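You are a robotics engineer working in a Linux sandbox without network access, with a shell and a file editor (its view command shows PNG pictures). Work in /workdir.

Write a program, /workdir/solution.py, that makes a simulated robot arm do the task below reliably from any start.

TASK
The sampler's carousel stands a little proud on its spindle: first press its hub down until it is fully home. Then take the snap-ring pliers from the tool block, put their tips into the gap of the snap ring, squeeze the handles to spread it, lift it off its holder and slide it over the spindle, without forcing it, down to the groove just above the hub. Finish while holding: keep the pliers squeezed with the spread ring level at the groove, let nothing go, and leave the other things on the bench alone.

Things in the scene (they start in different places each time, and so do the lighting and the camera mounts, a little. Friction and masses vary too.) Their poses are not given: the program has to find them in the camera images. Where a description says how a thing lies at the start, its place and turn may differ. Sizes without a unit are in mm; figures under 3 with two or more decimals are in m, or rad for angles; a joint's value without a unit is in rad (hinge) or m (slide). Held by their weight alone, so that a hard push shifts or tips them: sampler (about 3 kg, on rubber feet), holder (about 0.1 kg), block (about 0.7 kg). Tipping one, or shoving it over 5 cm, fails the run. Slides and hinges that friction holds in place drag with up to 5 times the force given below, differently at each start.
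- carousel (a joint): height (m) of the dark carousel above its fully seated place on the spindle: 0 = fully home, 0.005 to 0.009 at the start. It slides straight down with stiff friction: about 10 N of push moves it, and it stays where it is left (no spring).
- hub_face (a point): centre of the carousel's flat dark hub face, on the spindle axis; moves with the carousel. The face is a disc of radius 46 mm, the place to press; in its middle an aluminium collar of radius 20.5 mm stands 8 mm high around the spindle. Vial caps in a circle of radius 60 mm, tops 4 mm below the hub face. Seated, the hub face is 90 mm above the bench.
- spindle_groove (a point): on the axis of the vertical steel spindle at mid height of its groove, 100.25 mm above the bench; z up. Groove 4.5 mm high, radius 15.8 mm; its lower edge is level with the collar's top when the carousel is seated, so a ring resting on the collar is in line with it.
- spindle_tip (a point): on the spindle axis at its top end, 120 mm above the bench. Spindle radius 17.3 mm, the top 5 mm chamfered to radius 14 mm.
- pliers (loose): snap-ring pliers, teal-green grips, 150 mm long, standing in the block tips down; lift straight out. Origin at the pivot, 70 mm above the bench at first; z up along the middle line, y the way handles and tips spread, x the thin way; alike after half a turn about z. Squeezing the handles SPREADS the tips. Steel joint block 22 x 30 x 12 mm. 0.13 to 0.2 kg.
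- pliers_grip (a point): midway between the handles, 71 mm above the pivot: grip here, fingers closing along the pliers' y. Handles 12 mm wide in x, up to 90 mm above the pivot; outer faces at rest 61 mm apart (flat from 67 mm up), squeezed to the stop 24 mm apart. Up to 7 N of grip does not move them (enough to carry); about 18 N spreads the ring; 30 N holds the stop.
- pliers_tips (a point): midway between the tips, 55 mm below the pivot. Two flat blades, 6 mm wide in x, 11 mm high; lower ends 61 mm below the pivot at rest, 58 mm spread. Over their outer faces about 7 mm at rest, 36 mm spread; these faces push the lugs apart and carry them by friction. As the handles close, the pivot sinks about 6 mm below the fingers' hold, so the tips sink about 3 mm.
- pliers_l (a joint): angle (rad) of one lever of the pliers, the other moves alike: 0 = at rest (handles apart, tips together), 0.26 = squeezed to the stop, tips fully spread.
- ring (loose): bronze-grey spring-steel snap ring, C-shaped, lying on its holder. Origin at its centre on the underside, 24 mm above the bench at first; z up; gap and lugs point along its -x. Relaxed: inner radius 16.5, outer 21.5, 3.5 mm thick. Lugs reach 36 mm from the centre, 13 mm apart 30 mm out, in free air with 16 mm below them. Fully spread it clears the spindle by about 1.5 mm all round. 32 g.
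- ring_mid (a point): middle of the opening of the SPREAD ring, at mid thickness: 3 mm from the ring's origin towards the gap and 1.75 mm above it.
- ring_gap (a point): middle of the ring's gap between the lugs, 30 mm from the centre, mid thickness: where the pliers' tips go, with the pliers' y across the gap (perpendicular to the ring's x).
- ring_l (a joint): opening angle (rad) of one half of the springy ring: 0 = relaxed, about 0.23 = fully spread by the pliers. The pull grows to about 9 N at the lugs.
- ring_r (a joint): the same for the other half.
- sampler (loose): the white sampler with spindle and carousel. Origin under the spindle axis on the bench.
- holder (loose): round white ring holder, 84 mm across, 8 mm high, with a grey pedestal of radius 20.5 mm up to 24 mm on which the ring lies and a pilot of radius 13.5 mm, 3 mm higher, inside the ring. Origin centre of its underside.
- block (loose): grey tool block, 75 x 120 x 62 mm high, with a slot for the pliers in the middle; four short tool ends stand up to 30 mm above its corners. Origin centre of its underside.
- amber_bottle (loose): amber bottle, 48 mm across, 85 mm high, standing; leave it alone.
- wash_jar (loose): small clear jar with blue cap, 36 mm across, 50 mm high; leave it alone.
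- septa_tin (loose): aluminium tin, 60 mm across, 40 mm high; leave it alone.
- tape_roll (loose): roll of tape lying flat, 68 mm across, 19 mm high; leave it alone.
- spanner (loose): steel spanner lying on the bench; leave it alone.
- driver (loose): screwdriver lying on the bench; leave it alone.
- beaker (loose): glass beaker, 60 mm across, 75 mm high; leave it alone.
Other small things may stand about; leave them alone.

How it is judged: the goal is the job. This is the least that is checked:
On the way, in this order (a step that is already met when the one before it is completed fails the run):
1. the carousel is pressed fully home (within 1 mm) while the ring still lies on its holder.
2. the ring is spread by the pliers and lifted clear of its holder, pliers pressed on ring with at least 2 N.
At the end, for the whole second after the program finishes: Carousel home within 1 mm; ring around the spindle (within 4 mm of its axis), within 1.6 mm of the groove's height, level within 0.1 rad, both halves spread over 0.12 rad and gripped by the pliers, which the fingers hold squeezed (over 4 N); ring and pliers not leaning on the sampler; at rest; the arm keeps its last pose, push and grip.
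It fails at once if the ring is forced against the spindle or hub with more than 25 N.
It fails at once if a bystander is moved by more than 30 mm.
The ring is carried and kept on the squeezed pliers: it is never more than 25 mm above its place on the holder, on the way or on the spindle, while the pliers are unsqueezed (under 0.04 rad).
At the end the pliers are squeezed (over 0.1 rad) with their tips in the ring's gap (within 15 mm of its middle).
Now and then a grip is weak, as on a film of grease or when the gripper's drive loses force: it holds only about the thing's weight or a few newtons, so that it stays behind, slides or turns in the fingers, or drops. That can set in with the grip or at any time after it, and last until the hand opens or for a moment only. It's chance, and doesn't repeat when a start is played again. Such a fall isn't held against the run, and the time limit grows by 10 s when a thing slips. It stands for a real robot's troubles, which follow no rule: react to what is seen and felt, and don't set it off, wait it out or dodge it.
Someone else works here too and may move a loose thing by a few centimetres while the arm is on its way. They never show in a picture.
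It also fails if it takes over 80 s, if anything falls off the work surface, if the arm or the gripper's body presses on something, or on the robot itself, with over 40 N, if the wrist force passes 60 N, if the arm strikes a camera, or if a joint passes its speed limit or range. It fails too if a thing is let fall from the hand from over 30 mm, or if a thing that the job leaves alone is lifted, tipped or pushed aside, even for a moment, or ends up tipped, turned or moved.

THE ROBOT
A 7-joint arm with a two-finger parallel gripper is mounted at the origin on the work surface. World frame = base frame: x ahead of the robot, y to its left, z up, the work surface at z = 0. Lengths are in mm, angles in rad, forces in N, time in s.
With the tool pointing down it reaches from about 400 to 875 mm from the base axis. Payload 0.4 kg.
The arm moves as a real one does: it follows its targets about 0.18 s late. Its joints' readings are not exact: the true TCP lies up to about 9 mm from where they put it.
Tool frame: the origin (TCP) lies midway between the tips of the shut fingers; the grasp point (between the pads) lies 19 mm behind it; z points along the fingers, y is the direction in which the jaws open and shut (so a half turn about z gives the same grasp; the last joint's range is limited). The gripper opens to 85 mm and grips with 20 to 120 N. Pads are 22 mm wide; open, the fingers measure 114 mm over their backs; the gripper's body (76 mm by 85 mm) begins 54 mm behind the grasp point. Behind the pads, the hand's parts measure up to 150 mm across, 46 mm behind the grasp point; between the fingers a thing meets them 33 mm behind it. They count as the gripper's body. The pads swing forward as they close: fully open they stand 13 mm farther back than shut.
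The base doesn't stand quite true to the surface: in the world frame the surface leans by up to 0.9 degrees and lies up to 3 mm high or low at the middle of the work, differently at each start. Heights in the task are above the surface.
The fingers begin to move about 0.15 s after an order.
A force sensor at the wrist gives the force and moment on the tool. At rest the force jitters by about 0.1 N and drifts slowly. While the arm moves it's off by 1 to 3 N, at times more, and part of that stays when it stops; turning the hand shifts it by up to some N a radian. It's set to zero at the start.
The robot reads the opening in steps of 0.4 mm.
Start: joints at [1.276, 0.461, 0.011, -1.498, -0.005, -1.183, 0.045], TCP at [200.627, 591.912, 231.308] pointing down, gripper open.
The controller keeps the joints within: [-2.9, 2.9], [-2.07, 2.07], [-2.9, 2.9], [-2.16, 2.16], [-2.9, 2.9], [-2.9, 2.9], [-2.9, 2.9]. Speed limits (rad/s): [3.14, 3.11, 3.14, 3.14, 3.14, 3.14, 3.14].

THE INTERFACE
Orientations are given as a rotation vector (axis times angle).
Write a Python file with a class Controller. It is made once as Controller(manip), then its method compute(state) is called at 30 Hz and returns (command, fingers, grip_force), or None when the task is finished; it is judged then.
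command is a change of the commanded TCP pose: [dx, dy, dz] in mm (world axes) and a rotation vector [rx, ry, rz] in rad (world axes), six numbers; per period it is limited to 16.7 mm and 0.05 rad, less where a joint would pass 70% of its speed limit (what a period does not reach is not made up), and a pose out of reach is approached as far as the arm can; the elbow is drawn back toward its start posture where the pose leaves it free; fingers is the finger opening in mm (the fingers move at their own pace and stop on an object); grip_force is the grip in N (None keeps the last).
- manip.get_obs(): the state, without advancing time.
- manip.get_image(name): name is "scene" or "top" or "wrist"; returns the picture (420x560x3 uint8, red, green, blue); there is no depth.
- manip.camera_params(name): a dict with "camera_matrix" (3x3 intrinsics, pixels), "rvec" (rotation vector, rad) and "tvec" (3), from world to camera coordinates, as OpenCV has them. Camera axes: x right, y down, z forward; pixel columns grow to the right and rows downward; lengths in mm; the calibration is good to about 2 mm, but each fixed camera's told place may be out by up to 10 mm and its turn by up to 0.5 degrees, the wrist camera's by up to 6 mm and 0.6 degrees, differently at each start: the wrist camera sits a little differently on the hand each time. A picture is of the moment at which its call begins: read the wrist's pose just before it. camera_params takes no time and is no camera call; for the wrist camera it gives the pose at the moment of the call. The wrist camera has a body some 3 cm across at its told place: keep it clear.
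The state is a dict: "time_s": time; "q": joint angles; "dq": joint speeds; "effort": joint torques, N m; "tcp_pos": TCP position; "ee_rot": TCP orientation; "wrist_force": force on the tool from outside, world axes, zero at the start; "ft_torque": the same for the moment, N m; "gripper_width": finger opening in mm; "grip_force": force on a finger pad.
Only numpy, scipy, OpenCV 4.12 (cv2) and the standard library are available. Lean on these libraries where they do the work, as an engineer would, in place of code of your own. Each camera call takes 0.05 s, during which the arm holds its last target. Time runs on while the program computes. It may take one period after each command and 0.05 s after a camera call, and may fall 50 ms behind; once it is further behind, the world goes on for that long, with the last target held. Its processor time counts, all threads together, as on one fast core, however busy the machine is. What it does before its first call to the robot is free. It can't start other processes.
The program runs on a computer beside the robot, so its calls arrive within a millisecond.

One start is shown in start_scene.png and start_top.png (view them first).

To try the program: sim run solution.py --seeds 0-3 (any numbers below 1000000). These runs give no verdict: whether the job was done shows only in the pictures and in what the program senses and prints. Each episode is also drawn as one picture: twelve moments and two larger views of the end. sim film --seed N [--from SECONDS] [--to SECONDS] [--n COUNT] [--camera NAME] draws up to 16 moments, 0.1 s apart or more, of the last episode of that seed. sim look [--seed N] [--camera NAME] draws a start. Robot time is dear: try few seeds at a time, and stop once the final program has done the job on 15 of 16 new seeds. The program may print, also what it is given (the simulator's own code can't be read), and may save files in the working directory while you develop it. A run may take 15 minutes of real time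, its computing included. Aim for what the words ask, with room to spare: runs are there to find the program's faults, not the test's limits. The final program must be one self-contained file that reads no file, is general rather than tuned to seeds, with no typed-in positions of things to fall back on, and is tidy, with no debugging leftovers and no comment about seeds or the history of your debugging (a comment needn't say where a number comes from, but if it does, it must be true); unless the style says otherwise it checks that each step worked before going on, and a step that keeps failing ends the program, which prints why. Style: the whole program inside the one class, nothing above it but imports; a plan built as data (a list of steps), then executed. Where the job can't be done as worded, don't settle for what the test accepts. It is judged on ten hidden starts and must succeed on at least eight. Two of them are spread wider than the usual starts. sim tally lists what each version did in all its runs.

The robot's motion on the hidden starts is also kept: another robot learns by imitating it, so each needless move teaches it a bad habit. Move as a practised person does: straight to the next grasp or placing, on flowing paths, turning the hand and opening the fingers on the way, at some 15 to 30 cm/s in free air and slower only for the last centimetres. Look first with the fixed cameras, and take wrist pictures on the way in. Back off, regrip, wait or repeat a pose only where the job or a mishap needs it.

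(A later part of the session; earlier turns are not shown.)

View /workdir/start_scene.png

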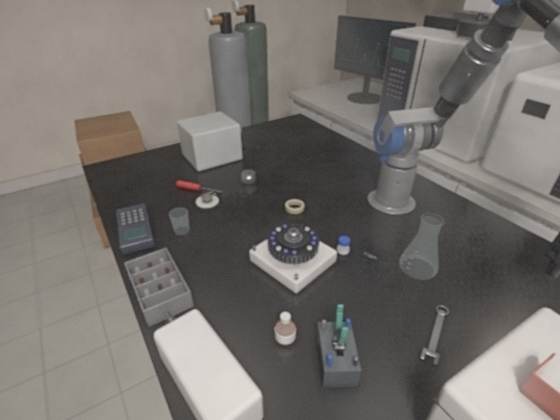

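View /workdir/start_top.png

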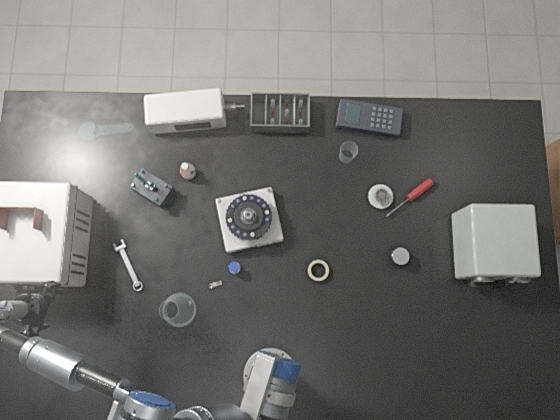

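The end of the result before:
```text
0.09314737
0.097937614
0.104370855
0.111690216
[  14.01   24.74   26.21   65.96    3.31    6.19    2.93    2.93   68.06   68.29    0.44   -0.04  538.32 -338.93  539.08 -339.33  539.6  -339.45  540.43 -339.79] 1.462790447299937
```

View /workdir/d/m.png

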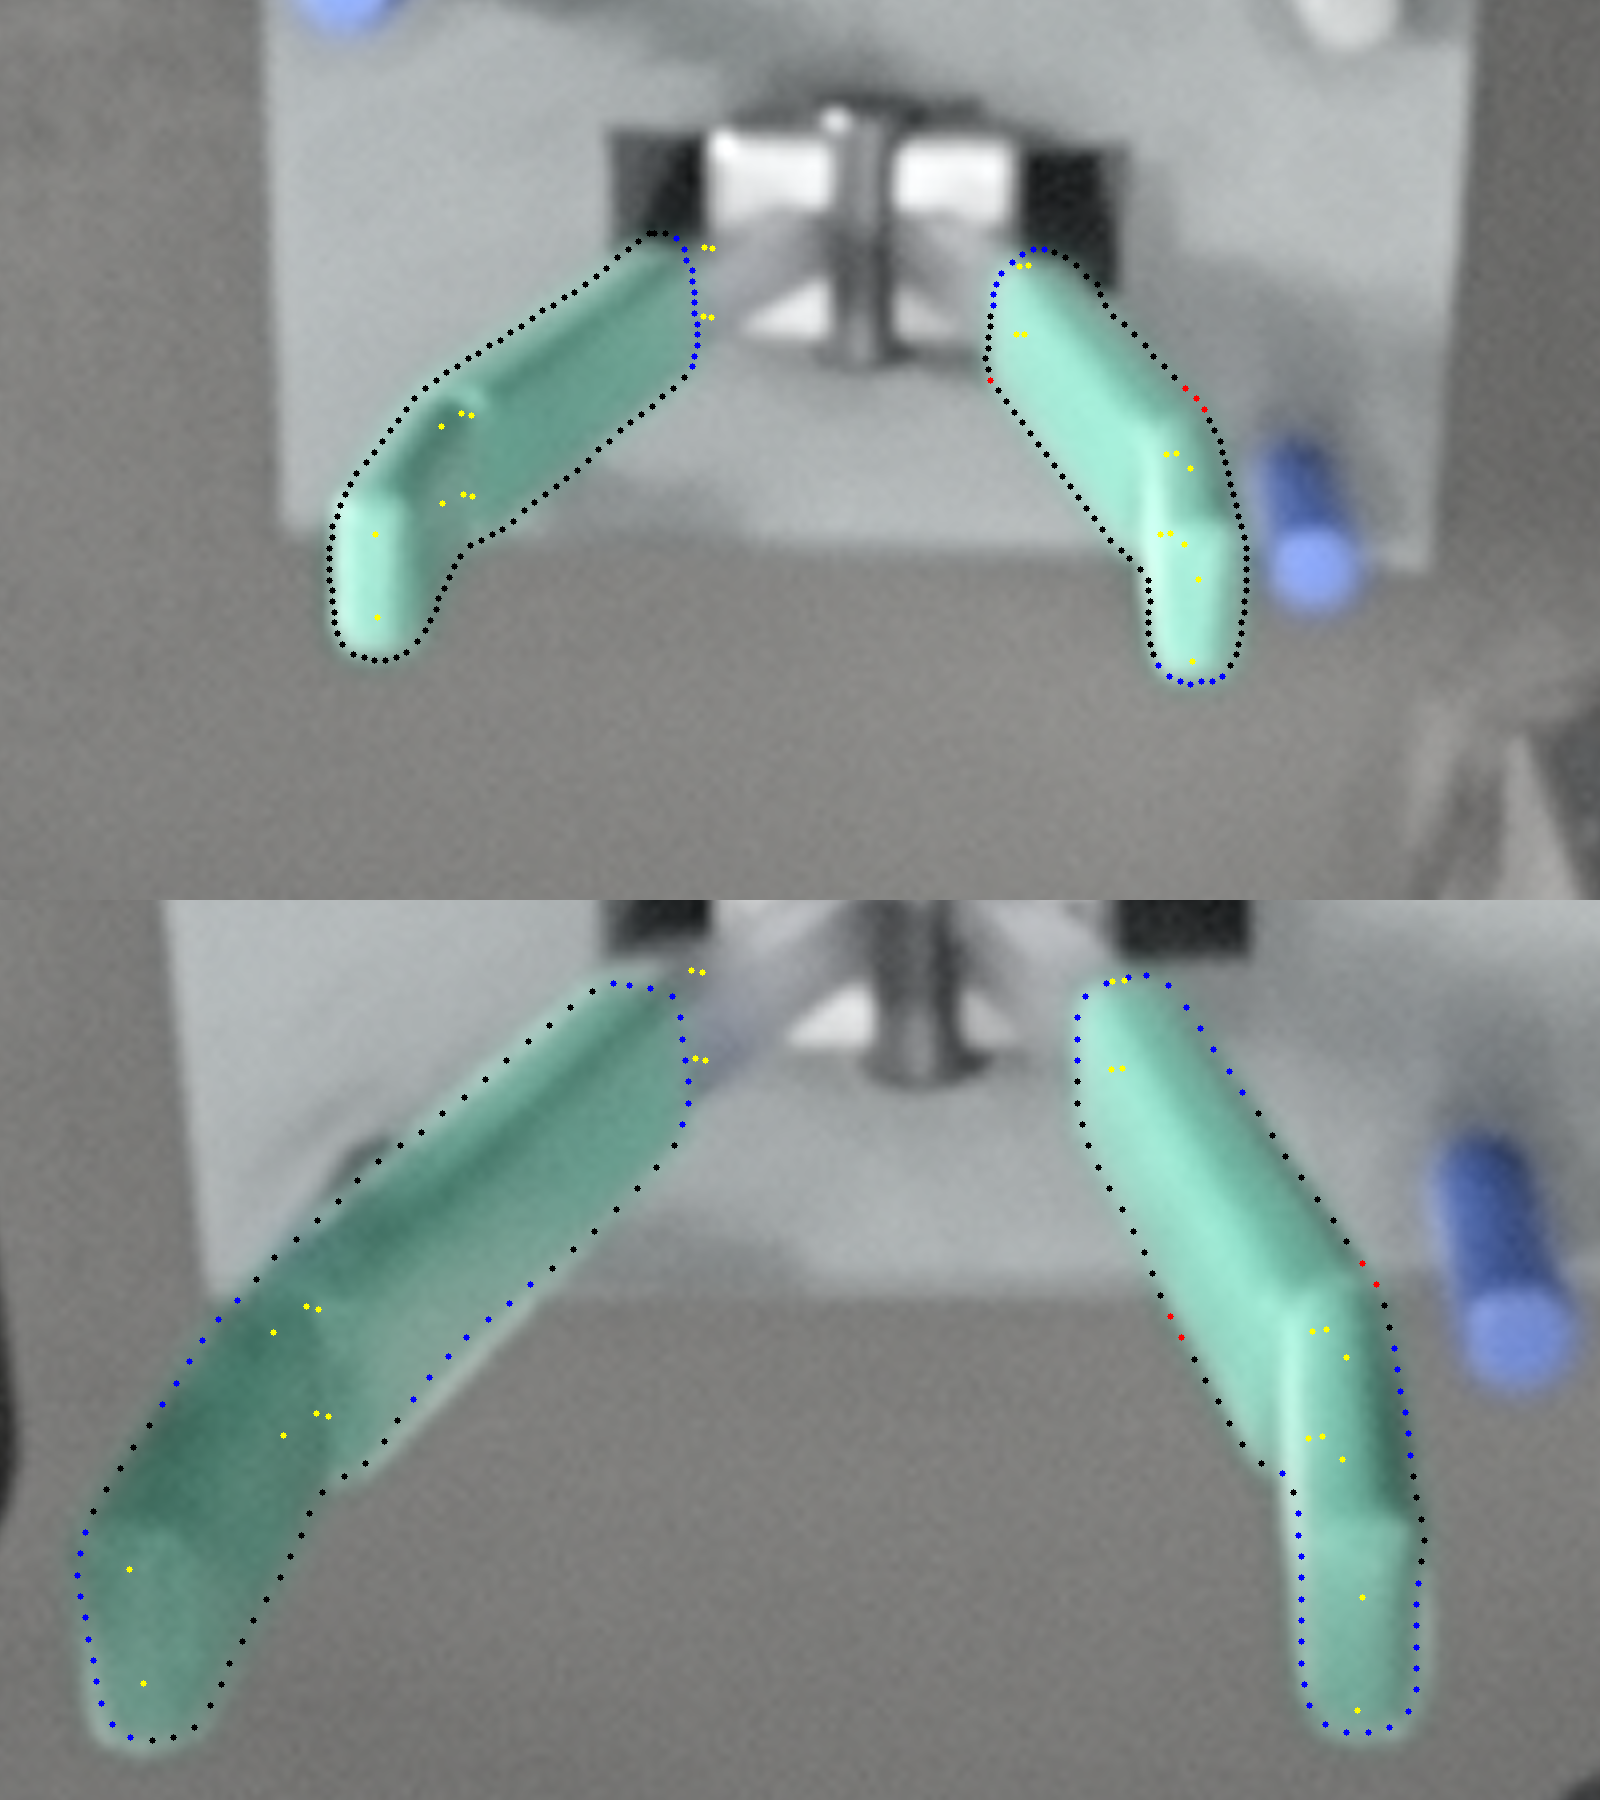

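```bash
cd /workdir; sed '/^# pads/,$d; s/\[11,25,26,66,4,6,2,4,68,70,.46,0\]/[16,35,27,68,3,6,1.5,3,68,70,.46,0]/; s/th=.5\*/th=.42*/; s/^    out=\[\]$/    out=[];r=1.5/; s/;print(th)//' dev/a2.py > dev/a3.py; python3 -m dev.a3
```

```text
[  15.33   39.25   26.05   69.74    3.3     6.21   -3.09    2.81   72.71   65.9     0.47   -0.08  541.35 -336.45  542.4  -337.01  542.97 -337.18  544.05 -337.7 ] 0.810258583759009
[ 538.56 -338.55   74.81    0.47] 0.9489874527854113 0.011329174041748047
[ 538.35 -339.43   68.24    0.47] 1.1625271119556673 0.009178638458251953
[ 539.04 -339.53   68.2     0.47] 1.439385032958092 0.01001429557800293
[ 539.27 -340.14   65.5     0.47] 2.142317462331363 0.011706829071044922
[  0.34  -1.74 -51.93] [-0.17 -5.28  0.45] 0.4203002964916891 [254.13 193.96]
[ -0.38  -1.36 -54.72] [ 0.33 -4.15  0.66] 0.48302160376999836 [253.32 195.35]
[  0.13  -1.46 -54.91] [ 0.25 -4.57  0.82] 0.49680206476057265 [253.52 194.14]
[ -1.95  -1.81 -53.56] [ 0.21 -2.91  0.32] 0.6365397430517632 [254.07 199.18]
```

```bash
cd /workdir; sed '/^def res(x)/,$d' dev/a3.py > dev/a4.py; cat >> dev/a4.py <<'E'
def boxes(s):
    y0,z0,y1,z1,t1,w1,w2,t2,z2=s;r=1.5
    out=[]
    for sg in(1,-1):
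        for a,b,t,w in(((y0,z0),(y1,z1),t1,w1),((30.5-t2,z2),(30.5-t2,90-r),t2,w2)):
            a=np.array(a);b=np.array(b);d=(b-a)/np.linalg.norm(b-a);n=np.array([d[1],-d[0]])
            out.append([[i*(w-r),*((e+j*(t-r)*n)*[sg,1])] for e in(a,b) for i in(-1,1) for j in(-1,1)])
    return np.array(out),r
for wp in(1000,0):
  def res(x):
    b,r=boxes(x[:9]); return np.r_[np.concatenate([dist(p,b@Rot.from_euler('ZYX',[x[9],x[10],x[11]]).as_matrix().T+x[12+4*i:15+4*i],r,c)-x[15+4*i] for i,(p,c,_) in enumerate(V)]),[x[10]*wp]*20,[x[6]-6,x[7]-3,x[8]-68.5]*50]
  s=least_squares(res,[16,38,27,68,3,6,6,3,68.5,.46,0,0]+[537,-340,64,0]*4,loss='soft_l1',f_scale=.5,x_scale='jac');print(s.x[:9],np.degrees(s.x[9:12]),s.x[12:].reshape(4,4),s.fun.std())
E
python3 -m dev.a4
```

```text
[16.14 28.06 26.49 67.48  3.54  6.08  5.8   2.92 68.51] [26.13  0.    1.83] [[ 535.55 -337.34   69.68    0.4 ]
 [ 535.71 -337.93   66.91    0.24]
 [ 536.35 -338.16   67.41    0.07]
 [ 536.51 -338.74   65.97   -0.71]] 0.49082510316603156
[16.15 28.   26.5  67.47  3.54  6.08  5.8   2.92 68.51] [26.13  0.02  1.84] [[ 535.52 -337.34   69.65    0.4 ]
 [ 535.67 -337.94   66.9     0.24]
 [ 536.31 -338.17   67.4     0.07]
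 [ 536.47 -338.75   65.97   -0.71]] 0.49091936877158177
```

```bash
cd /workdir; cat > solution.py <<'E'
from collections import deque
from types import SimpleNamespace

import cv2
import numpy as np
from scipy import ndimage
from scipy.optimize import least_squares
from scipy.spatial.transform import Rotation


class Controller:
    """Seats the carousel, then carries the snap ring to its groove on the pliers.

    Units are mm, rad, N and s. The "hand frame" has its origin at the TCP, x along the
    tool's x (the wrist camera's side) and z up. A hand pose is (x, y, z, yaw), tool down.
    Steps are generators that yield once per control period and raise Fault when their
    check fails.
    """

    class Fault(Exception):
        """A step did not work; `resume` names the step to go on with (default: the same)."""

        def __init__(self, why, resume=None):
            super().__init__(why)
            self.resume = resume

    PERIOD = 1 / 30
    TRIES = 4
    SPEED, TURN_SPEED, ACCEL, TURN_ACCEL = 270.0, 1.0, 900.0, 4.0
    TOOL_DOWN = Rotation.from_euler("x", np.pi)

    # Fingers: openings and forces.
    OPEN, CARRY, SQUEEZED = 85.0, 58.5, 16.0
    LIGHT, FIRM = 20.0, 45.0

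    # Sampler: heights above the tops of the vial caps, with the carousel seated.
    CAPS_Z, CAPS_RADIUS, CAP_PLACES = 86.0, 60.0, 16
    HUB, COLLAR, SPINDLE_TIP = 4.0, 12.0, 34.0
    PRESS_RADIUS, PRESS_LIMIT = 39.0, 56.0

    # Pliers: heights from the pivot.
    PIVOT_Z, GRIP, BLADE_MID = 70.0, 70.0, -55.5

    # Ring: its poses are those of its centre at mid thickness.
    RING_Z, RING_RADIUS, RING_HALF, GAP, SPREAD = 25.75, 19.0, 1.75, 30.0, 0.23

    def __init__(self, manip):
        self.manip = manip
        self.state = manip.get_obs()
        self.sent_pos = np.array(self.state["tcp_pos"], float)
        self.sent_rot = Rotation.from_rotvec(self.state["ee_rot"])
        self.target = self._hand_pose()
        self.velocity = np.zeros(4)
        self.trim = np.zeros(3)
        self.opening, self.force = self.OPEN, self.LIGHT
        self.dt = self.PERIOD
        self.last_look = -np.inf
        self.forces = deque(maxlen=8)
        self.targets = deque(maxlen=14)

        self.mount = np.zeros(3)  # true less told place of the wrist camera, hand frame
        self.pad_votes = 0.0
        self.sampler = self.pliers = self.ring = None  # things on the bench, see _thing
        self.held_pliers = self.held_tips = self.held_ring = None  # in the hand frame

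        self.plan = [
            ("survey", self._survey),
            ("press hub", self._press_hub),
            ("take pliers", self._take_pliers),
            ("enter gap", self._enter_gap),
            ("lift ring", self._lift_ring),
            ("fit ring", self._fit_ring),
        ]
        self.runner = self._execute()

    def compute(self, state):
        self.dt = float(np.clip(state["time_s"] - self.state["time_s"], self.PERIOD, 0.1))
        self.state = state
        self.forces.append(np.array(state["wrist_force"]))
        self.targets.append(self.target.copy())
        try:
            next(self.runner)
        except StopIteration:
            return None
        rot = Rotation.from_euler("z", self.target[3]) * self.TOOL_DOWN
        shift = self._limit(self.target[:3] + self.trim - self.sent_pos, 15.0)
        turn = self._limit((rot * self.sent_rot.inv()).as_rotvec(), 0.045)
        self.sent_pos = self.sent_pos + shift
        self.sent_rot = Rotation.from_rotvec(turn) * self.sent_rot
        return np.r_[shift, turn], self.opening, self.force

    def _execute(self):
        names = [name for name, _ in self.plan]
        failures = dict.fromkeys(names, 0)
        index = 0
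        while index < len(self.plan):
            name, step = self.plan[index]
            try:
                yield from step()
                index += 1
            except self.Fault as fault:
                failures[name] += 1
                print(f"{self._now():.1f} s, {name}: {fault}")
                if failures[name] >= self.TRIES:
                    print(f"Giving up: '{name}' failed {self.TRIES} times.")
                    return
                index = names.index(fault.resume or name)
        print("Done: holding the spread ring at the groove.")

    # ------------------------------------------------------------------ steps

    def _survey(self):
        """Find the three things roughly with the fixed cameras."""
        top, scene = self._view("top"), self._view("scene")
        self.sampler = self._spot_sampler(top)
        self.ring = self._spot_ring(top)
        self.pliers = self._spot_pliers(top, scene)
        yield
        self._calibrate_mount(self._view("wrist"))

    def _press_hub(self):
        """Push the hub home with the shut fingertips, beside the collar."""
        def goal():
            yaw = self.pliers.pose[3]
            return np.r_[self.sampler.pose[:3] + self._turn(yaw) @ [-self.PRESS_RADIUS, 0, self.HUB + 9], yaw]

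        self.opening, self.force = 0.0, self.LIGHT
        yield from self._approach(goal, self.sampler, self._see_sampler, cruise=250, hover=35, slack=4, creep=25)
        zero = self._steady_force()
        touch, drag, heights = None, [], deque(maxlen=20)
        for _ in self._within(25, "the hub did not come to a stop"):
            load = np.linalg.norm(self.forces[-1] - zero)
            height = self._hand_pose()[2]
            heights.append(height)
            if touch is None and load > 5:
                touch = height
            if height < goal()[2] - 30:
                raise self.Fault("the fingers missed the hub")
            if touch is not None and touch - height > 1.5 and heights[-2] - height > 0.02:
                drag.append(load)
            bottomed = len(drag) > 5 and touch - height > 3.5 and load > np.median(drag) + 9
            stalled = load > self.PRESS_LIMIT - 2 and np.ptp(heights) < 0.08
            if bottomed or stalled:
                break
            self._steer(np.r_[goal()[:2], height - 20, goal()[3]], climb=0)
            self.target[2] -= 0.24 * (self.PRESS_LIMIT - load) * self.PERIOD
            yield
        self.target[2] = height
        yield
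        view = self._view("wrist")
        self._see_sampler(view)
        proud = self._carousel_height(view)
        yield from self._rise(height + 40)
        if proud > 1.0:
            raise self.Fault(f"the carousel still stands {proud:.1f} mm proud")
        self.mount[2] += height - self.HUB - self.sampler.pose[2]
        self.sampler.pose[2] = height - self.HUB

    def _take_pliers(self):
        """Grip the handles just enough to carry them, and draw the pliers out of the block."""
        def goal():
            return self.pliers.pose + [0, 0, self.GRIP - 19 - self._pad_setback(self.CARRY), 0]

        def look(view):
            self._calibrate_mount(view)
            self._see_pliers(view)

        self.opening, self.force = self.OPEN, self.FIRM
        yield from self._approach(goal, self.pliers, look, cruise=205, hover=45, slack=4, creep=40)
        grasp = goal()
        self.opening = 66.0
        for _ in self._within(2, "the hand did not reach the handles"):
            if abs(self._hand_pose()[2] - grasp[2]) < 3:
                break
            self._steer(grasp)
            yield
        self._see_pliers(self._view("wrist"))
        for _ in self._within(2, "the fingers did not close"):
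            if self.state["gripper_width"] < self.CARRY + 1:
                break
            self.opening = max(self.CARRY, self.opening - 30 * self.dt)
            self._steer(grasp)
            yield
        hand = self._hand_pose()
        self.held_pliers = np.r_[(self.pliers.pose[:3] - hand[:3]) @ self._turn(hand[3]), 0, 0, 0]
        self.held_tips = self.held_pliers[:3] + [0, 0, self.BLADE_MID]
        for _ in self._rise(hand[2] + 85, 200):
            self._glance(self._see_held_pliers)
            yield

    def _enter_gap(self):
        """Lower the tips between the lugs, steering by pictures that show both."""
        def goal():
            yaw = self.ring.pose[3]
            return np.r_[self.ring.pose[:3] - self._turn(yaw) @ (self.held_tips + [self.GAP, 0, 0]), yaw]

        def look(view):
            self._see_held_pliers(view)
            self._see_ring(view)
            self._see_tips(view)

        zero = None
        for _ in self._approach(goal, self.ring, look, cruise=270, hover=14, slack=1.0, creep=16, leave=215):
            if self._hand_pose()[2] - goal()[2] < 12:
                zero = self._steady_force() if zero is None else zero
                if self._push(zero) > 3.5:
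                    yield from self._rise(goal()[2] + 25)
                    raise self.Fault("the tips met the ring")
            yield
        yield from self._settle(goal(), 0.8)

    def _lift_ring(self):
        """Squeeze, raising the hand as the tips sink so that the ring stays flat; then lift it."""
        view = self._view("wrist")
        self._see_ring(view)
        start = self.target.copy()
        centre = (self.ring.pose[:3] - view.hand_pos) @ view.hand_rot
        width = self.state["gripper_width"]
        for _ in self._within(4, "the handles did not close"):
            if self.state["gripper_width"] < 26 and self.state["grip_force"] > 30:
                break
            self.opening = max(self.SQUEEZED, self.opening - 32 * self.dt)
            self.target[2] = start[2] + self._tip_reach(self.opening) - self._tip_reach(width)
            yield
        self.held_ring = np.r_[centre - [2.8, 0, self.target[2] - start[2]], 0, 0, 0, self.SPREAD]
        yield from self._rise(self.target[2] + 10, 50)
        yield from self._rise(self.target[2] + 30)

    def _fit_ring(self):
        """Slide the ring down the spindle, let the collar level it, and ease it off the collar."""
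        def goal():
            middle = self._place(self.held_ring, np.array([-3.0, 0, -self.RING_HALF]))
            above = np.clip(self._hand_pose()[2] + middle[2] - self.sampler.pose[2], self.COLLAR, self.SPINDLE_TIP)
            axis = self.sampler.pose[:3] + np.r_[self.sampler.axis[:2] * above, self.COLLAR]
            return np.r_[axis - self._turn(yaw) @ middle + [0, 0, 4], yaw]

        def look(view):
            self._see_held_ring(view)
            self._see_sampler(view)

        yaw = self.target[3]
        zero = None
        for _ in self._approach(goal, self.sampler, look, cruise=275, hover=25, slack=0.7, creep=16, leave=205):
            if abs(self._hand_pose() - goal())[:3].max() < 22:
                zero = self._steady_force() if zero is None else zero
                if self._push(zero) > 4:
                    yield from self._rise(goal()[2] + 30)
                    raise self.Fault("the ring caught on the spindle")
            yield
        seat = goal() - [0, 0, 4, 0]
        zero = self._steady_force()
        for _ in self._within(4, "the ring did not meet the collar"):
            if self._push(zero) > 2.5:
                break
            self._steer(seat - [0, 0, 8, 0], climb=4)
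            yield
        seat[2] = self._hand_pose()[2] + 0.8
        yield from self._settle(seat, 0.2, 0.4)
        look(self._view("wrist"))

    # ----------------------------------------------------------------- motion

    def _steer(self, goal, climb=SPEED, cross=SPEED):
        """Advance the target by one period towards a hand pose, within speed and acceleration limits."""
        for part, top, accel in ((slice(0, 2), cross, self.ACCEL), (slice(2, 3), climb, self.ACCEL),
                                 (slice(3, 4), self.TURN_SPEED * cross / self.SPEED, self.TURN_ACCEL)):
            error = goal[part] - self.target[part]
            wanted = self._limit(6 * error, min(top, np.sqrt(accel * np.linalg.norm(error))))
            self.velocity[part] += self._limit(wanted - self.velocity[part], accel * self.dt)
        self.target += self.velocity * self.dt
        resting = np.ptp(self.targets, axis=0)[:3] < 0.6
        self.trim += resting * 1.5 * self.dt * np.clip((self.target - self._hand_pose())[:3], -1, 1)

    def _approach(self, goal, thing, look, cruise, hover, slack, creep, leave=0.0):
        """Arc to goal() while looking at `thing`.

        The hand moves sideways once above `leave`, travels at height `cruise`, and makes the last
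        `hover` mm of the descent, slowing to `creep`, only while within `slack` of a freshly seen goal.
        """
        start = self._now()
        clear = aligned = False
        for _ in self._within(12, "could not line the hand up"):
            self._glance(look)
            aim, hand = goal(), self._hand_pose()
            away = np.hypot(*(aim - self.target)[:2])
            miss = np.hypot(*(aim - hand)[:2]) + 15 * abs(aim[3] - hand[3])
            unseen = self._now() - thing.seen
            if away > 20:
                start = self._now()
            elif min(unseen, self._now() - start) > 1.5:
                raise self.Fault("the wrist camera does not show the target")
            aligned = unseen < 0.8 and miss < slack * (2.5 if aligned else 1)
            left = self.target[2] - aim[2]
            if aligned and abs(left) < 2:
                return
            clear = clear or self.target[2] > leave
            if not aligned:
                aim[2] += hover
                aim[2] += np.clip(0.9 * (away - 10), 0, max(cruise - aim[2], 0))
            climb = self.SPEED if aim[2] > self.target[2] else min(creep + 3 * max(left - 0.8 * hover, 0), 200)
            self._steer(aim, climb, self.SPEED if clear or away < 60 else 0)
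            yield

    def _rise(self, height, speed=SPEED):
        """Go straight up through `height` without stopping there."""
        goal = np.r_[self.target[:2], height + 40, self.target[3]]
        while self.target[2] < height:
            self._steer(goal, climb=speed)
            yield

    def _settle(self, goal, tolerance, dwell=0.0):
        """Go to a near pose until the measured height has been within `tolerance` for `dwell` seconds."""
        since = self._now()
        for _ in self._within(5, "the hand did not settle"):
            if abs(self._hand_pose()[2] - goal[2]) > tolerance:
                since = self._now()
            elif self._now() - since >= dwell:
                self.velocity[:] = 0
                return
            self._steer(goal)
            yield

    def _within(self, seconds, why):
        """Loop that raises Fault(why) unless it is left in time."""
        deadline = self._now() + seconds
        while self._now() < deadline:
            yield
        raise self.Fault(why)

    # ----------------------------------------------------- state and geometry

    def _now(self):
        return self.state["time_s"]

    def _hand_pose(self):
        x_axis = Rotation.from_rotvec(self.state["ee_rot"]).apply([1, 0, 0])
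        return np.r_[self.state["tcp_pos"], np.arctan2(x_axis[1], x_axis[0])]

    def _steady_force(self):
        return np.median(self.forces, axis=0)

    def _push(self, zero):
        """Upward force on the tool that has lasted two periods."""
        return min(self.forces[-1][2], self.forces[-2][2]) - zero[2]

    @staticmethod
    def _thing(pose, seen=-np.inf, axis=(0.0, 0.0, 1.0)):
        """A thing on the bench: (x, y, z, yaw), when the wrist camera last saw it, and its upright axis."""
        return SimpleNamespace(pose=np.array(pose, float), seen=seen, axis=np.array(axis))

    @staticmethod
    def _limit(vector, length):
        return vector * min(1.0, length / max(np.linalg.norm(vector), 1e-9))

    @staticmethod
    def _turn(yaw):
        return cv2.Rodrigues(np.array([0.0, 0.0, yaw]))[0]

    def _place(self, pose, points):
        """Move body points by a pose (x, y, z, yaw, roll, pitch)."""
        tilt = cv2.Rodrigues(np.array([pose[4], pose[5], 0.0]))[0]
        return points @ (self._turn(pose[3]) @ tilt).T + pose[:3]

    @staticmethod
    def _circle(angles):
        return np.stack([np.cos(angles), np.sin(angles), np.zeros_like(angles)], -1)

    @staticmethod
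    def _pad_setback(width):
        """How far the pads stand behind their shut position at a finger opening."""
        return 57 * (np.cos(0.103) - np.cos(np.arcsin(width / 114 - 0.103)))

    @staticmethod
    def _lever_angle(width):
        return np.interp(width, [24, 61], [0.26, 0])

    def _tip_reach(self, width):
        """Depth of the tips below the hand at a finger opening, up to a constant."""
        angle = self._lever_angle(width)
        return (67 + 55) * np.cos(angle) + (30.5 - 3.5) * np.sin(angle) - self._pad_setback(max(width, 24))

    def _handle_boxes(self, lever):
        """Corners (4, 8, 3) of boxes that, rounded out by 1.5 mm, make the two bent grips."""
        boxes = []
        for low, high, half in (((16.1, 28), (26.5, 67.5), 2.0), ((27.6, 68.5), (27.6, 88.5), 1.4)):
            across = self._limit(np.array([high[1] - low[1], low[0] - high[0]]), half)
            boxes.append([[x, *(end + side * across)] for end in (low, high) for x in (-4.45, 4.45) for side in (-1, 1)])
        boxes = np.array(boxes) @ Rotation.from_euler("x", lever).as_matrix().T
        return np.concatenate([boxes, boxes * [1, -1, 1]])

    def _ring_line(self, spread):
        """Points along the middle of the ring's band and lugs, and their outward normals."""
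        arc = self._circle(np.linspace(0.1, 2.15, 16))
        lug_x = np.linspace(-20, -29, 6)
        points = np.r_[self.RING_RADIUS * arc, np.c_[lug_x, 9.05 + 0.23 * (lug_x + self.GAP), 0 * lug_x]]
        normals = np.r_[arc, np.tile([-0.224, 0.975, 0], (len(lug_x), 1))]
        hinge, turn = np.array([self.RING_RADIUS, 0, 0]), self._turn(-spread).T
        points, normals = (points - hinge) @ turn + hinge, normals @ turn
        return np.r_[points, points * [1, -1, 1]], np.r_[normals, normals * [1, -1, 1]]

    # ---------------------------------------------------------------- cameras

    def _view(self, name):
        """A picture with its camera's pose and the hand's pose at that moment."""
        state, params = self.manip.get_obs(), self.manip.camera_params(name)
        image = cv2.GaussianBlur(self.manip.get_image(name).astype(np.float32), (0, 0), 0.7)
        hand_rot = (Rotation.from_rotvec(state["ee_rot"]) * self.TOOL_DOWN).as_matrix()
        rot = Rotation.from_rotvec(np.ravel(params["rvec"])).as_matrix()
        eye = -rot.T @ np.ravel(params["tvec"]) + (hand_rot @ self.mount if name == "wrist" else 0)
        red, green, blue = cv2.split(image)
        return SimpleNamespace(red=red, green=green, blue=blue, eye=eye, time=state["time_s"],
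                               matrix=np.array(params["camera_matrix"]) @ rot, focal=params["camera_matrix"][0][0],
                               hand_pos=np.array(state["tcp_pos"]), hand_rot=hand_rot, width=state["gripper_width"])

    def _glance(self, look):
        """Pass a wrist picture to `look` about five times a second."""
        if self._now() - self.last_look > 0.2:
            self.last_look = self._now()
            look(self._view("wrist"))

    @staticmethod
    def _in_hand(view):
        """The same picture with its camera placed in the hand frame."""
        return SimpleNamespace(**{**vars(view), "matrix": view.matrix @ view.hand_rot,
                                  "eye": (view.eye - view.hand_pos) @ view.hand_rot})

    @staticmethod
    def _project(view, points):
        rays = (points - view.eye) @ view.matrix.T
        return rays[..., :2] / np.maximum(rays[..., 2:], 1.0)

    @staticmethod
    def _unproject(view, pixels, height):
        rays = np.c_[pixels, np.ones(len(pixels))] @ np.linalg.inv(view.matrix).T
        return view.eye + rays * (height - view.eye[2]) / rays[:, 2:]

    def _shows(self, view, point):
        """Whether a point falls in the part of the wrist picture that the gripper leaves free."""
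        u, v = self._project(view, point)
        return 40 < u < 520 and 30 < v < 320

    def _sample(self, view, channel, points):
        """Values of an image channel at a two-dimensional array of points."""
        return cv2.remap(channel, self._project(view, points).astype(np.float32), None, cv2.INTER_LINEAR)

    @staticmethod
    def _grid(centre, half_x, half_y, step):
        x, y = np.meshgrid(np.arange(-half_x, half_x + step / 2, step),
                           np.arange(-half_y, half_y + step / 2, step), indexing="ij")
        return np.stack([x, y, 0 * x], -1) + centre

    def _workspace(self, height, step):
        """Level grid over the bench within the arm's reach."""
        return self._grid([540, 0, height], 390, 660, step)

    def _match_round(self, view, channel, grid, radii, levels):
        """Correlation, at each grid point, with concentric bands of given outer radii and levels."""
        step = grid[1, 0, 0] - grid[0, 0, 0]
        half = step * round(radii[-1] / step)
        radius = np.linalg.norm(self._grid(0, half, half, step), axis=-1)
        inside = (radius < radii[-1]) / np.count_nonzero(radius < radii[-1])
        pattern = np.r_[levels, 0][np.digitize(radius, radii)]
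        pattern = pattern - np.sum(pattern * inside)
        pattern = pattern * inside / np.sqrt(np.sum(pattern ** 2 * inside))
        patch = self._sample(view, channel, grid)
        variance = cv2.filter2D(patch ** 2, -1, inside) - cv2.filter2D(patch, -1, inside) ** 2
        return cv2.filter2D(patch, -1, pattern) / np.sqrt(np.maximum(variance, 4.0))

    @staticmethod
    def _peak(score):
        return np.unravel_index(np.argmax(score), score.shape)

    @staticmethod
    def _teal(view):
        return (view.green - 0.7 * view.red - 0.3 * view.blue) / (view.green + 30)

    @staticmethod
    def _bronze(view):
        return 100 * np.log((view.red + 20) / (view.blue + 20))

    # ------------------------------------------- rough places: fixed cameras

    def _spot_sampler(self, top):
        """A dark disc on a white deck, with a circle of blue caps."""
        grid = self._workspace(self.CAPS_Z, 3)
        score = (self._match_round(top, top.green, grid, [18, 70, 82], [0.5, 0, 1])
                 + self._match_round(top, top.blue - top.green, grid, [52, 68, 82], [0, 1, 0])) / 2
        if score.max() < 0.4:
            raise self.Fault("no sampler in the top picture")
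        return self._thing(np.r_[grid[self._peak(score)] + [0, 0, 7], 0])

    def _spot_ring(self, top):
        grid = self._workspace(self.RING_Z - 10, 2)
        score = self._match_round(top, top.green, grid, [22, 42, 52], [0.65, 1, 0])
        if score.max() < 0.6:
            raise self.Fault("no ring holder in the top picture")
        x, y, _ = grid[self._peak(score)]
        return self._thing(self._search_ring(top, np.array([x, y, self.RING_Z]), 4))

    def _search_ring(self, view, centre, reach):
        """The pose near `centre`, in any turn, that lays most of the ring's line on bronze."""
        yaws = np.linspace(-np.pi, np.pi, 72, endpoint=False)
        line = self._ring_line(0)[0]
        lines = np.concatenate([line @ self._turn(yaw).T for yaw in yaws])
        places = self._grid(centre, reach, reach, reach / 3).reshape(-1, 1, 3)
        score = self._sample(view, self._bronze(view), places + lines).reshape(len(places), len(yaws), -1).mean(2)
        place, turn = self._peak(score)
        return np.r_[places[place, 0], yaws[turn]]

    def _spot_pliers(self, top, scene):
        """The place at handle height that is teal in both pictures."""
        grid = self._workspace(self.PIVOT_Z + 60, 3)
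        teal = [self._sample(view, self._teal(view), grid) for view in (top, scene)]
        score = np.minimum(*[cv2.dilate(patch, np.ones((19, 19))) for patch in teal])
        if score.max() < 0.06:
            raise self.Fault("no standing pliers in the fixed cameras' pictures")
        centre = grid[self._peak(cv2.blur(score, (9, 9)))] - [0, 0, 60]
        return self._thing(self._search_pliers([top, scene], centre, 42))

    def _search_pliers(self, views, centre, reach):
        """The upright pose near `centre` that lays the handles on teal; each view may differ in place."""
        yaws = np.linspace(-np.pi / 2, np.pi / 2, 24, endpoint=False)
        line = np.array([[0, side * y, z] for y, z in ((18, 35), (22, 50), (26, 66), (27.6, 83)) for side in (-1, 1)])
        lines = np.concatenate([line @ self._turn(yaw).T for yaw in yaws])
        places = self._grid(centre, reach, reach, 3).reshape(-1, 1, 3)
        scores = np.array([self._sample(view, self._teal(view), places + lines)
                           .reshape(len(places), len(yaws), -1).mean(2) for view in views])
        turn = np.argmax(scores.max(1).sum(0))
        return np.r_[places[scores[:, :, turn].argmax(1), 0].mean(0), yaws[turn]]

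    # ------------------------------------------------ fine poses: wrist camera

    def _calibrate_mount(self, view):
        """Find the camera's sideways offset on the hand from the edges of the open finger pads."""
        if view.width < self.OPEN - 0.5:
            return
        view = self._in_hand(view)
        x, y, back, tip, heel = 10.7, 42.7, 50.2, 15.0, 52.0
        edges = np.array([[(x, y, tip + 3), (x, y, heel - 2)], [(-x, y, tip + 3), (-x, y, heel - 2)],
                          [(8, y, tip), (-8, y, tip)], [(9, y, heel), (-9, y, heel)],
                          [(x, back, tip + 2), (x, back, heel - 2)], [(x, y + 1, tip), (x, back, tip)],
                          [(x, -back, tip + 2), (x, -back, heel - 2)], [(x, -y - 1, tip), (x, -back, tip)],
                          [(8, -y, tip), (-8, -y, tip)], [(-x, -y, tip + 3), (-x, -y, tip + 15)]])
        along = np.diff(self._project(view, edges), axis=1)[:, 0]
        along = np.repeat(along / np.linalg.norm(along, axis=1, keepdims=True), 8, axis=0)
        points = np.linspace(edges[:, 0], edges[:, 1], 8, axis=1).reshape(-1, 3)
        offsets = self._grid([0, 0, self.mount[2]], 9, 9, 0.5).reshape(-1, 1, 3)
        shade = np.log(view.green + 20)
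        du, dv = (self._sample(view, cv2.Sobel(shade, -1, *order), points + self.mount - offsets)
                  for order in ((1, 0), (0, 1)))
        self.pad_votes += np.tanh(np.abs(du * along[:, 1] - dv * along[:, 0]) / 0.6).mean(1)
        self.mount = offsets[np.argmax(self.pad_votes), 0]

    def _see_sampler(self, view):
        """Update the sampler's pose from the orange centres of its vial caps."""
        guess = self.sampler.pose[:3]
        if not self._shows(view, guess):
            return
        orange = view.red - view.green
        orange = orange - cv2.blur(orange, (31, 31))
        _, _, stats, spots = cv2.connectedComponentsWithStats((cv2.GaussianBlur(orange, (0, 0), 0.8) > 9).astype(np.uint8))
        spots = spots[(stats[:, 4] > 4) & (stats[:, 4] < 500)]
        places = self._unproject(view, spots, guess[2])
        near = np.linalg.norm(places - guess, axis=1) < 150
        spots, places = spots[near], places[near]
        if len(spots) < 7:
            return
        centres = self._grid(guess, 81, 81, 3).reshape(-1, 1, 3)
        misses = np.abs(np.linalg.norm(places - centres, axis=2) - self.CAPS_RADIUS)
        best = np.argmin(np.minimum(misses, 7).sum(1))
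        caps = misses[best] < 7
        if caps.sum() < 7:
            return
        angles = np.arctan2(*(places[caps] - centres[best]).T[1::-1])
        phase = np.angle(np.exp(1j * self.CAP_PLACES * angles).sum()) / self.CAP_PLACES
        pitch = 2 * np.pi / self.CAP_PLACES
        model = self.CAPS_RADIUS * self._circle(np.round((angles - phase) / pitch) * pitch)

        def residuals(pose):
            return np.r_[(self._project(view, self._place(pose, model)) - spots[caps]).ravel(), 5 * pose[4:]]

        fit = least_squares(residuals, np.r_[centres[best, 0], phase, 0, 0], loss="soft_l1", f_scale=0.2,
                            x_scale="jac", max_nfev=30)
        if np.sum(np.linalg.norm(fit.fun[:-2].reshape(-1, 2), axis=1) < 0.8) >= 7:
            self.sampler = self._thing(fit.x[:4], view.time, self._place(fit.x, np.array([0, 0, 1.0])) - fit.x[:3])
        return fit

    def _carousel_height(self, view):
        """How proud the carousel stands, from where the dot on the spindle's end lies along the caps' axis."""
        prouds = np.arange(-3, 11, 0.1)
        centres = self.sampler.pose[:3] + (self.SPINDLE_TIP - prouds)[:, None, None] * self.sampler.axis
        circle = self._circle(np.linspace(0, 2 * np.pi, 48, endpoint=False))
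        inner, outer = (self._sample(view, view.green, centres + radius * circle) for radius in (4.0, 5.0))
        return prouds[np.argmax(np.abs((outer - inner).mean(1)))]

    def _fit_handles(self, view, pose, lever, stiffness):
        """Fit the grips' silhouette to the teal outline near `pose`, which `stiffness` draws the fit towards."""
        boxes = self._handle_boxes(lever)
        corners = self._project(view, self._place(pose, boxes)).reshape(-1, 2)
        low, high = np.maximum(corners.min(0) - 25, 0).astype(int), np.maximum(corners.max(0) + 25, 0).astype(int)
        teal = self._teal(view)[low[1]:high[1], low[0]:high[0]]
        if np.count_nonzero(teal > 0.12) < 80:
            return None
        mask = cv2.resize(teal, None, fx=3, fy=3) > 0.42 * np.percentile(teal[teal > 0.12], 70)
        contours = cv2.findContours(mask.astype(np.uint8), cv2.RETR_EXTERNAL, cv2.CHAIN_APPROX_NONE)[0]
        outline = (np.concatenate(sorted(contours, key=cv2.contourArea)[-2:])[:, 0] - 1) / 3 + low
        outline = outline[::max(len(outline) // 110, 1)]
        compass = np.tile(np.arange(6) * np.pi / 6, (4, 1))

        def residuals(x):
            points = self._place(x, boxes)
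            pixels = self._project(view, points)
            rounding = 1.5 * view.focal / ((points - view.eye) @ view.matrix[2]) + x[6]
            sides = pixels[:, [0, 1, 2, 3, 0, 5]] - pixels[:, [4, 5, 6, 7, 2, 7]]
            angles = np.c_[np.arctan2(sides[..., 0], -sides[..., 1]), compass]
            normals = np.stack([np.cos(angles), np.sin(angles)], 1)
            normals = np.concatenate([normals, -normals], 2)
            support = (pixels @ normals + rounding[..., None]).max(1, keepdims=True)
            return np.r_[(outline @ normals - support).max(2).min(0), stiffness * (x[:6] - pose), x[6]]

        fit = least_squares(residuals, np.r_[pose, 0], loss="soft_l1", f_scale=0.5, ftol=1e-3, max_nfev=20,
                            x_scale=[1, 1, 1, 0.02, 0.02, 0.02, 1])
        self.dbg = np.r_[fit.x, np.median(np.abs(fit.fun[:-7]))]
        return fit.x[:6] if np.median(np.abs(fit.fun[:-7])) < 1.2 and abs(fit.x[6]) < 2.5 else None

    def _see_pliers(self, view):
        """Update the standing pliers' pose: over their grip point, at the height of their pivot."""
        guess = self.pliers.pose
        if not self._shows(view, guess[:3] + [0, 0, 45]):
            return
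        grid = self._grid(guess[:3] + [0, 0, 58], 100, 100, 2)
        teal = self._sample(view, self._teal(view), grid) > 0.15
        if teal.sum() < 30:
            return
        start = self._search_pliers([view], grid[teal].mean(0) - [0, 0, 58], 18)
        pose = self._fit_handles(view, np.r_[start, 0, 0], 0, np.array([0, 0, 0.1, 0, 30, 60]))
        if pose is not None and abs(pose[2] - self.PIVOT_Z) < 25:
            grip = self._place(pose, np.array([0, 0, self.GRIP]))
            yaw = guess[3] + (pose[3] - guess[3] + np.pi / 2) % np.pi - np.pi / 2
            self.pliers = self._thing(np.r_[grip[:2], pose[2], yaw], view.time)
        return self.dbg

    def _see_held_pliers(self, view):
        self.dbg = None
        pose = self._fit_handles(self._in_hand(view), self.held_pliers, self._lever_angle(view.width), np.zeros(6))
        return self.dbg

    def _see_tips(self, view):
        """Update the tips' place in the hand from the two dark blades against the white holder."""
        view_in_hand = self._in_hand(view)
        pixel = self._project(view_in_hand, self.held_tips + [3, 0, 0])
        behind = self._unproject(view, pixel[None], self.ring.pose[2] - 17.75)[0]
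        if np.hypot(*(behind - self.ring.pose[:3])[:2]) > 42:
            return
        half = 2.2 + 55 * self._lever_angle(view.width)
        grid = self._grid(self.held_tips, 6, 5, 0.2)
        shade = np.log(view.green + 20)

        def shade_at(x, y):
            return self._sample(view_in_hand, shade, grid + [3 + x, y, 0])

        contrast = [shade_at(2.5, y) + shade_at(0, 0) + shade_at(1, 1.8 * y) - 3 * shade_at(0, y) for y in (half, -half)]
        score = np.sqrt(np.prod(np.maximum(contrast, 0), axis=0)) / 3
        if score.max() > 0.15:
            self.held_tips = grid[self._peak(score)]
        return np.r_[grid[self._peak(score)], score.max()]

    def _fit_band(self, view, start, stiffness):
        """Fit the ring's line (pose and spread) to the bronze band, drawn towards `start` by `stiffness`."""
        bronze = self._bronze(view)
        offsets = np.arange(-8, 8.01, 0.25)
        x = start
        for _ in range(2):
            points, normals = self._ring_line(x[6])
            probes = self._place(x, points[:, None] + offsets[:, None] * normals[:, None])
            slope = ndimage.gaussian_filter1d(self._sample(view, bronze, probes), 3, axis=1, order=1) * 4
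            band = np.sqrt(np.maximum(slope[:, :-22], 0) * np.maximum(-slope[:, 22:], 0))
            found = band.max(1) > max(0.8, 0.45 * np.median(band.max(1)))
            if found.mean() < 0.6:
                return None
            pixels = self._project(view, probes)
            middle = pixels[np.arange(len(points)), band.argmax(1) + 11]
            across = pixels[:, -1] - pixels[:, 0]
            across *= found[:, None] / np.linalg.norm(across, axis=1, keepdims=True)

            def residuals(x):
                line = self._project(view, self._place(x, self._ring_line(x[6])[0]))
                return np.r_[np.sum((line - middle) * across, axis=1), stiffness * (x - start)]

            fit = least_squares(residuals, x, loss="soft_l1", f_scale=0.4, x_scale="jac", ftol=1e-3, max_nfev=12)
            x = fit.x
        self.dbg = np.r_[x, np.mean(found & (np.abs(fit.fun[:-7]) < 1)), np.median(band.max(1))]
        return x if np.mean(found & (np.abs(fit.fun[:-7]) < 1)) > 0.6 else None

    def _fit_rim(self, view, centre):
        """Centre of the top of the holder's white base, from its rim."""
        circle = self._circle(np.linspace(0, 2 * np.pi, 90, endpoint=False))
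        radii = np.arange(37, 47, 0.1)
        probes = centre + radii[:, None] * circle[:, None]
        slope = ndimage.gaussian_filter1d(self._sample(view, view.green, probes), 4, axis=1, order=1)
        rim = self._project(view, probes[np.arange(len(circle)), slope.argmin(1)])

        def residuals(x):
            return np.linalg.norm(self._unproject(view, rim, x[2]) - x, axis=1) - 42

        fit = least_squares(residuals, centre, loss="soft_l1", f_scale=0.15, max_nfev=20)
        return fit.x if np.median(np.abs(fit.fun)) < 0.5 else None

    def _see_ring(self, view):
        """Update the pose of the ring on its holder; the holder's rim gives the height."""
        rise = np.array([0, 0, self.RING_Z - 8])
        guess = self.ring.pose[:3] - rise
        if not self._shows(view, guess):
            return
        grid = self._grid(guess, 130, 130, 2)
        score = self._match_round(view, view.green, grid, [22, 42, 52], [0.65, 1, 0])
        base = self._fit_rim(view, grid[self._peak(score)]) if score.max() > 0.55 else None
        if base is None or abs(base[2] - 8) > 25:
            return
        start = np.r_[self._search_ring(view, base + rise, 3), 0, 0, 0]
        pose = self._fit_band(view, start, np.array([0, 0, 50, 0, 1e3, 1e3, 20]))
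        if pose is not None:
            self.ring = self._thing(pose[:4], view.time)
        return np.r_[base, self.dbg]

    def _see_held_ring(self, view):
        pose = self._fit_band(self._in_hand(view), self.held_ring, np.array([0, 0, 50, 0, 1e3, 1e3, 1]))
        if pose is not None:
            self.held_ring += 0.5 * (pose - self.held_ring)
        return self.dbg
E
cat > dev/wrap.py <<'E'

import pickle, time
_Base = Controller
class Controller(_Base):
    def __init__(s, m):
        s._shots=[]; s._log=[]; s._ev=[]
        class M:
            get_obs=staticmethod(m.get_obs); camera_params=staticmethod(m.camera_params)
            @staticmethod
            def get_image(n):
                st=m.get_obs();p=m.camera_params(n);im=m.get_image(n)
                s._shots.append(0); pickle.dump(('shot',(s._step,n,st,p,im,s.mount.copy())),s._f); return im
        s._f=open('d/r_%s.pkl'%TAG,'wb'); s._step=''
        for n in dir(_Base):
            if n.startswith(('_see_','_spot_','_carousel_h')): setattr(s,n,s._wrap(n,getattr(s,n)))
        super().__init__(M)
        def ws(n,f):
            def g():
                s._step=n; yield from f()
            return g
        s.plan=[(p[0],ws(p[0],p[1]))+tuple(p[2:]) for p in s.plan]
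    def _wrap(s,n,f):
        def g(*a):
            t=time.process_time(); r=f(*a); o=r
            if hasattr(r,'fun'): o=np.r_[r.x,len(r.fun)/2-1,np.median(abs(r.fun))]
            pickle.dump(('ev',(s._now(),len(s._shots)-1,n,o,time.process_time()-t,{k:getattr(s,k,None) for k in('sampler','pliers','ring','held_pliers','held_tips','held_ring','mount')})),s._f); return r
        return g
    def compute(s,st):
        r=super().compute(st)
        pickle.dump(('log',(s._step,st,s.target.copy(),s.trim.copy(),s.opening)),s._f); s._f.flush()
        if r is None:
            for n in('wrist','scene','top'): s.manip.get_image(n)
            s._f.flush()
        return r
E
cat > dev/run.sh <<'E'
#!/bin/bash
cd /workdir
one(){ (cat solution.py; echo "TAG='$1'"; cat dev/wrap.py $EXTRA) > dev/w_$1.py; sim run dev/w_$1.py --seeds $1 > d/o_$1.txt 2>&1; rm dev/w_$1.py; }
export -f one
printf '%s\n' "$@" | xargs -P4 -I{} bash -c 'one {}'
for s in "$@"; do grep -v '^1 run\|printed:' d/o_$s.txt | sed 's/(forces smoothed.*limit)//'; done
E
chmod +x dev/run.sh
cat >> dev/u.py <<'E'
def load(s):
    D={'shot':[],'ev':[],'log':[]}
    with open('d/r_%s.pkl'%s,'rb') as f:
        while True:
            try: k,v=pickle.load(f)
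            except Exception: break
            D[k].append(v)
    return D
E
cat > dev/ev.py <<'E'
from dev.u import *
import sys,re
np.set_printoptions(formatter={'float':lambda x:('%.3f' if abs(x)<1 else '%.1f')%x})
D=load(sys.argv[1]);pat=sys.argv[2] if len(sys.argv)>2 else ''
for t,i,n,o,c,S in D['ev']:
    if o is not None and re.search(pat,n): print('%.2f'%t,i,n[1:],'z%.0f'%D['shot'][i][2]['tcp_pos'][2],getattr(o,'pose',o),'%dms'%(c*1e3))
print('mount',S['mount'])
E
cat > dev/lg.py <<'E'
from dev.u import *
import sys
np.set_printoptions(formatter={'float':lambda x:'%.1f'%x})
D=load(sys.argv[1]);a,b,k=map(float,sys.argv[2:5])
for n,st,tg,tr,w in [l for l in D['log'] if a<=l[1]['time_s']<=b][::int(k)]: print('%.2f'%st['time_s'],n[:5],st['tcp_pos'],tg[:3]-st['tcp_pos'],tr,st['wrist_force'],'%.1f %.1f %.1f'%(w,st['gripper_width'],st['grip_force']))
E
time dev/run.sh 0; python3 -m dev.ev 0
```

```text
seed 0: ran (10.22 s, 0.08 s of it while the program computed)
  peaks : {'wrist_N': 1.84, 'joint_speed': 0.27}
    4.2 s, press hub: the wrist camera does not show the target
    5.7 s, press hub: the wrist camera does not show the target
    7.2 s, press hub: the wrist camera does not show the target
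    8.8 s, press hub: the wrist camera does not show the target
    Giving up: 'press hub' failed 4 times.
seed 0 drawn, picture: /workdir/pics/film_7_0.png
0.00 1 spot_sampler z231 [492.0 0.000 93.0 0.000] 39ms
0.00 1 spot_ring z231 [424.0 306.7 25.8 -0.873] 59ms
0.00 1 spot_pliers z231 [538.5 -343.5 70.0 0.524] 23ms
2.18 12 see_sampler z251 [483.2 0.522 91.3 0.163 0.007 0.016 13.0 0.053] 7ms
2.40 13 see_sampler z251 [482.6 0.824 91.3 0.162 0.009 0.016 13.0 0.070] 7ms
2.62 14 see_sampler z241 [482.1 1.2 91.4 0.162 0.011 0.016 13.0 0.049] 7ms
2.83 15 see_sampler z205 [481.9 1.5 91.6 0.162 0.015 0.015 13.0 0.054] 7ms
3.05 16 see_sampler z169 [482.0 1.6 91.7 0.162 0.015 0.019 13.0 0.045] 4ms
3.27 17 see_sampler z149 [482.2 1.5 91.8 0.163 0.015 0.020 13.0 0.041] 3ms
3.48 18 see_sampler z142 [482.3 1.5 91.8 0.162 0.016 0.018 13.0 0.065] 7ms
3.70 19 see_sampler z141 [482.3 1.5 91.9 0.162 0.017 0.017 13.0 0.043] 4ms
3.92 20 see_sampler z140 [482.3 1.5 91.8 0.162 0.016 0.020 13.0 0.039] 7ms
4.13 21 see_sampler z139 [482.3 1.5 91.8 0.162 0.015 0.022 13.0 0.032] 7ms
4.35 22 see_sampler z138 [482.3 1.5 91.9 0.162 0.016 0.018 13.0 0.032] 3ms
4.57 23 see_sampler z134 [482.4 1.5 91.9 0.162 0.016 0.020 13.0 0.057] 7ms
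4.78 24 see_sampler z127 [482.4 1.5 91.9 0.162 0.018 0.018 13.0 0.045] 7ms
5.00 25 see_sampler z121 [482.5 1.5 91.9 0.161 0.017 0.019 13.0 0.053] 7ms
5.22 26 see_sampler z119 [482.5 1.5 91.9 0.162 0.017 0.018 13.0 0.069] 10ms
5.43 27 see_sampler z131 [482.4 1.5 91.9 0.162 0.018 0.019 13.0 0.048] 7ms
5.65 28 see_sampler z138 [482.3 1.5 91.8 0.162 0.017 0.020 13.0 0.039] 7ms
5.87 29 see_sampler z139 [482.3 1.6 91.8 0.162 0.017 0.019 13.0 0.041] 7ms
6.08 30 see_sampler z137 [482.3 1.5 91.9 0.162 0.016 0.020 13.0 0.055] 10ms
6.30 31 see_sampler z128 [482.4 1.5 91.9 0.162 0.017 0.020 13.0 0.038] 7ms
6.52 32 see_sampler z122 [482.5 1.5 91.8 0.162 0.017 0.019 13.0 0.045] 7ms
6.73 33 see_sampler z119 [482.5 1.5 91.8 0.162 0.017 0.019 13.0 0.037] 7ms
6.95 34 see_sampler z131 [482.4 1.6 91.9 0.162 0.016 0.018 13.0 0.035] 8ms
7.17 35 see_sampler z138 [482.3 1.6 91.9 0.162 0.015 0.017 13.0 0.041] 7ms
7.38 36 see_sampler z139 [482.3 1.6 91.8 0.162 0.017 0.019 13.0 0.041] 7ms
7.60 37 see_sampler z137 [482.4 1.5 91.9 0.162 0.018 0.020 13.0 0.032] 6ms
7.82 38 see_sampler z128 [482.4 1.5 91.9 0.162 0.017 0.020 13.0 0.040] 7ms
8.03 39 see_sampler z122 [482.5 1.5 91.9 0.162 0.016 0.021 13.0 0.075] 7ms
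8.25 40 see_sampler z120 [482.5 1.5 91.8 0.162 0.018 0.019 13.0 0.049] 3ms
8.47 41 see_sampler z133 [482.4 1.6 91.8 0.162 0.017 0.018 13.0 0.037] 11ms
8.68 42 see_sampler z138 [482.4 1.6 91.9 0.163 0.017 0.018 13.0 0.045] 7ms
mount [4.0 1.5 0.000]

real	0m26.363s
user	0m0.048s
sys	0m0.029s
```

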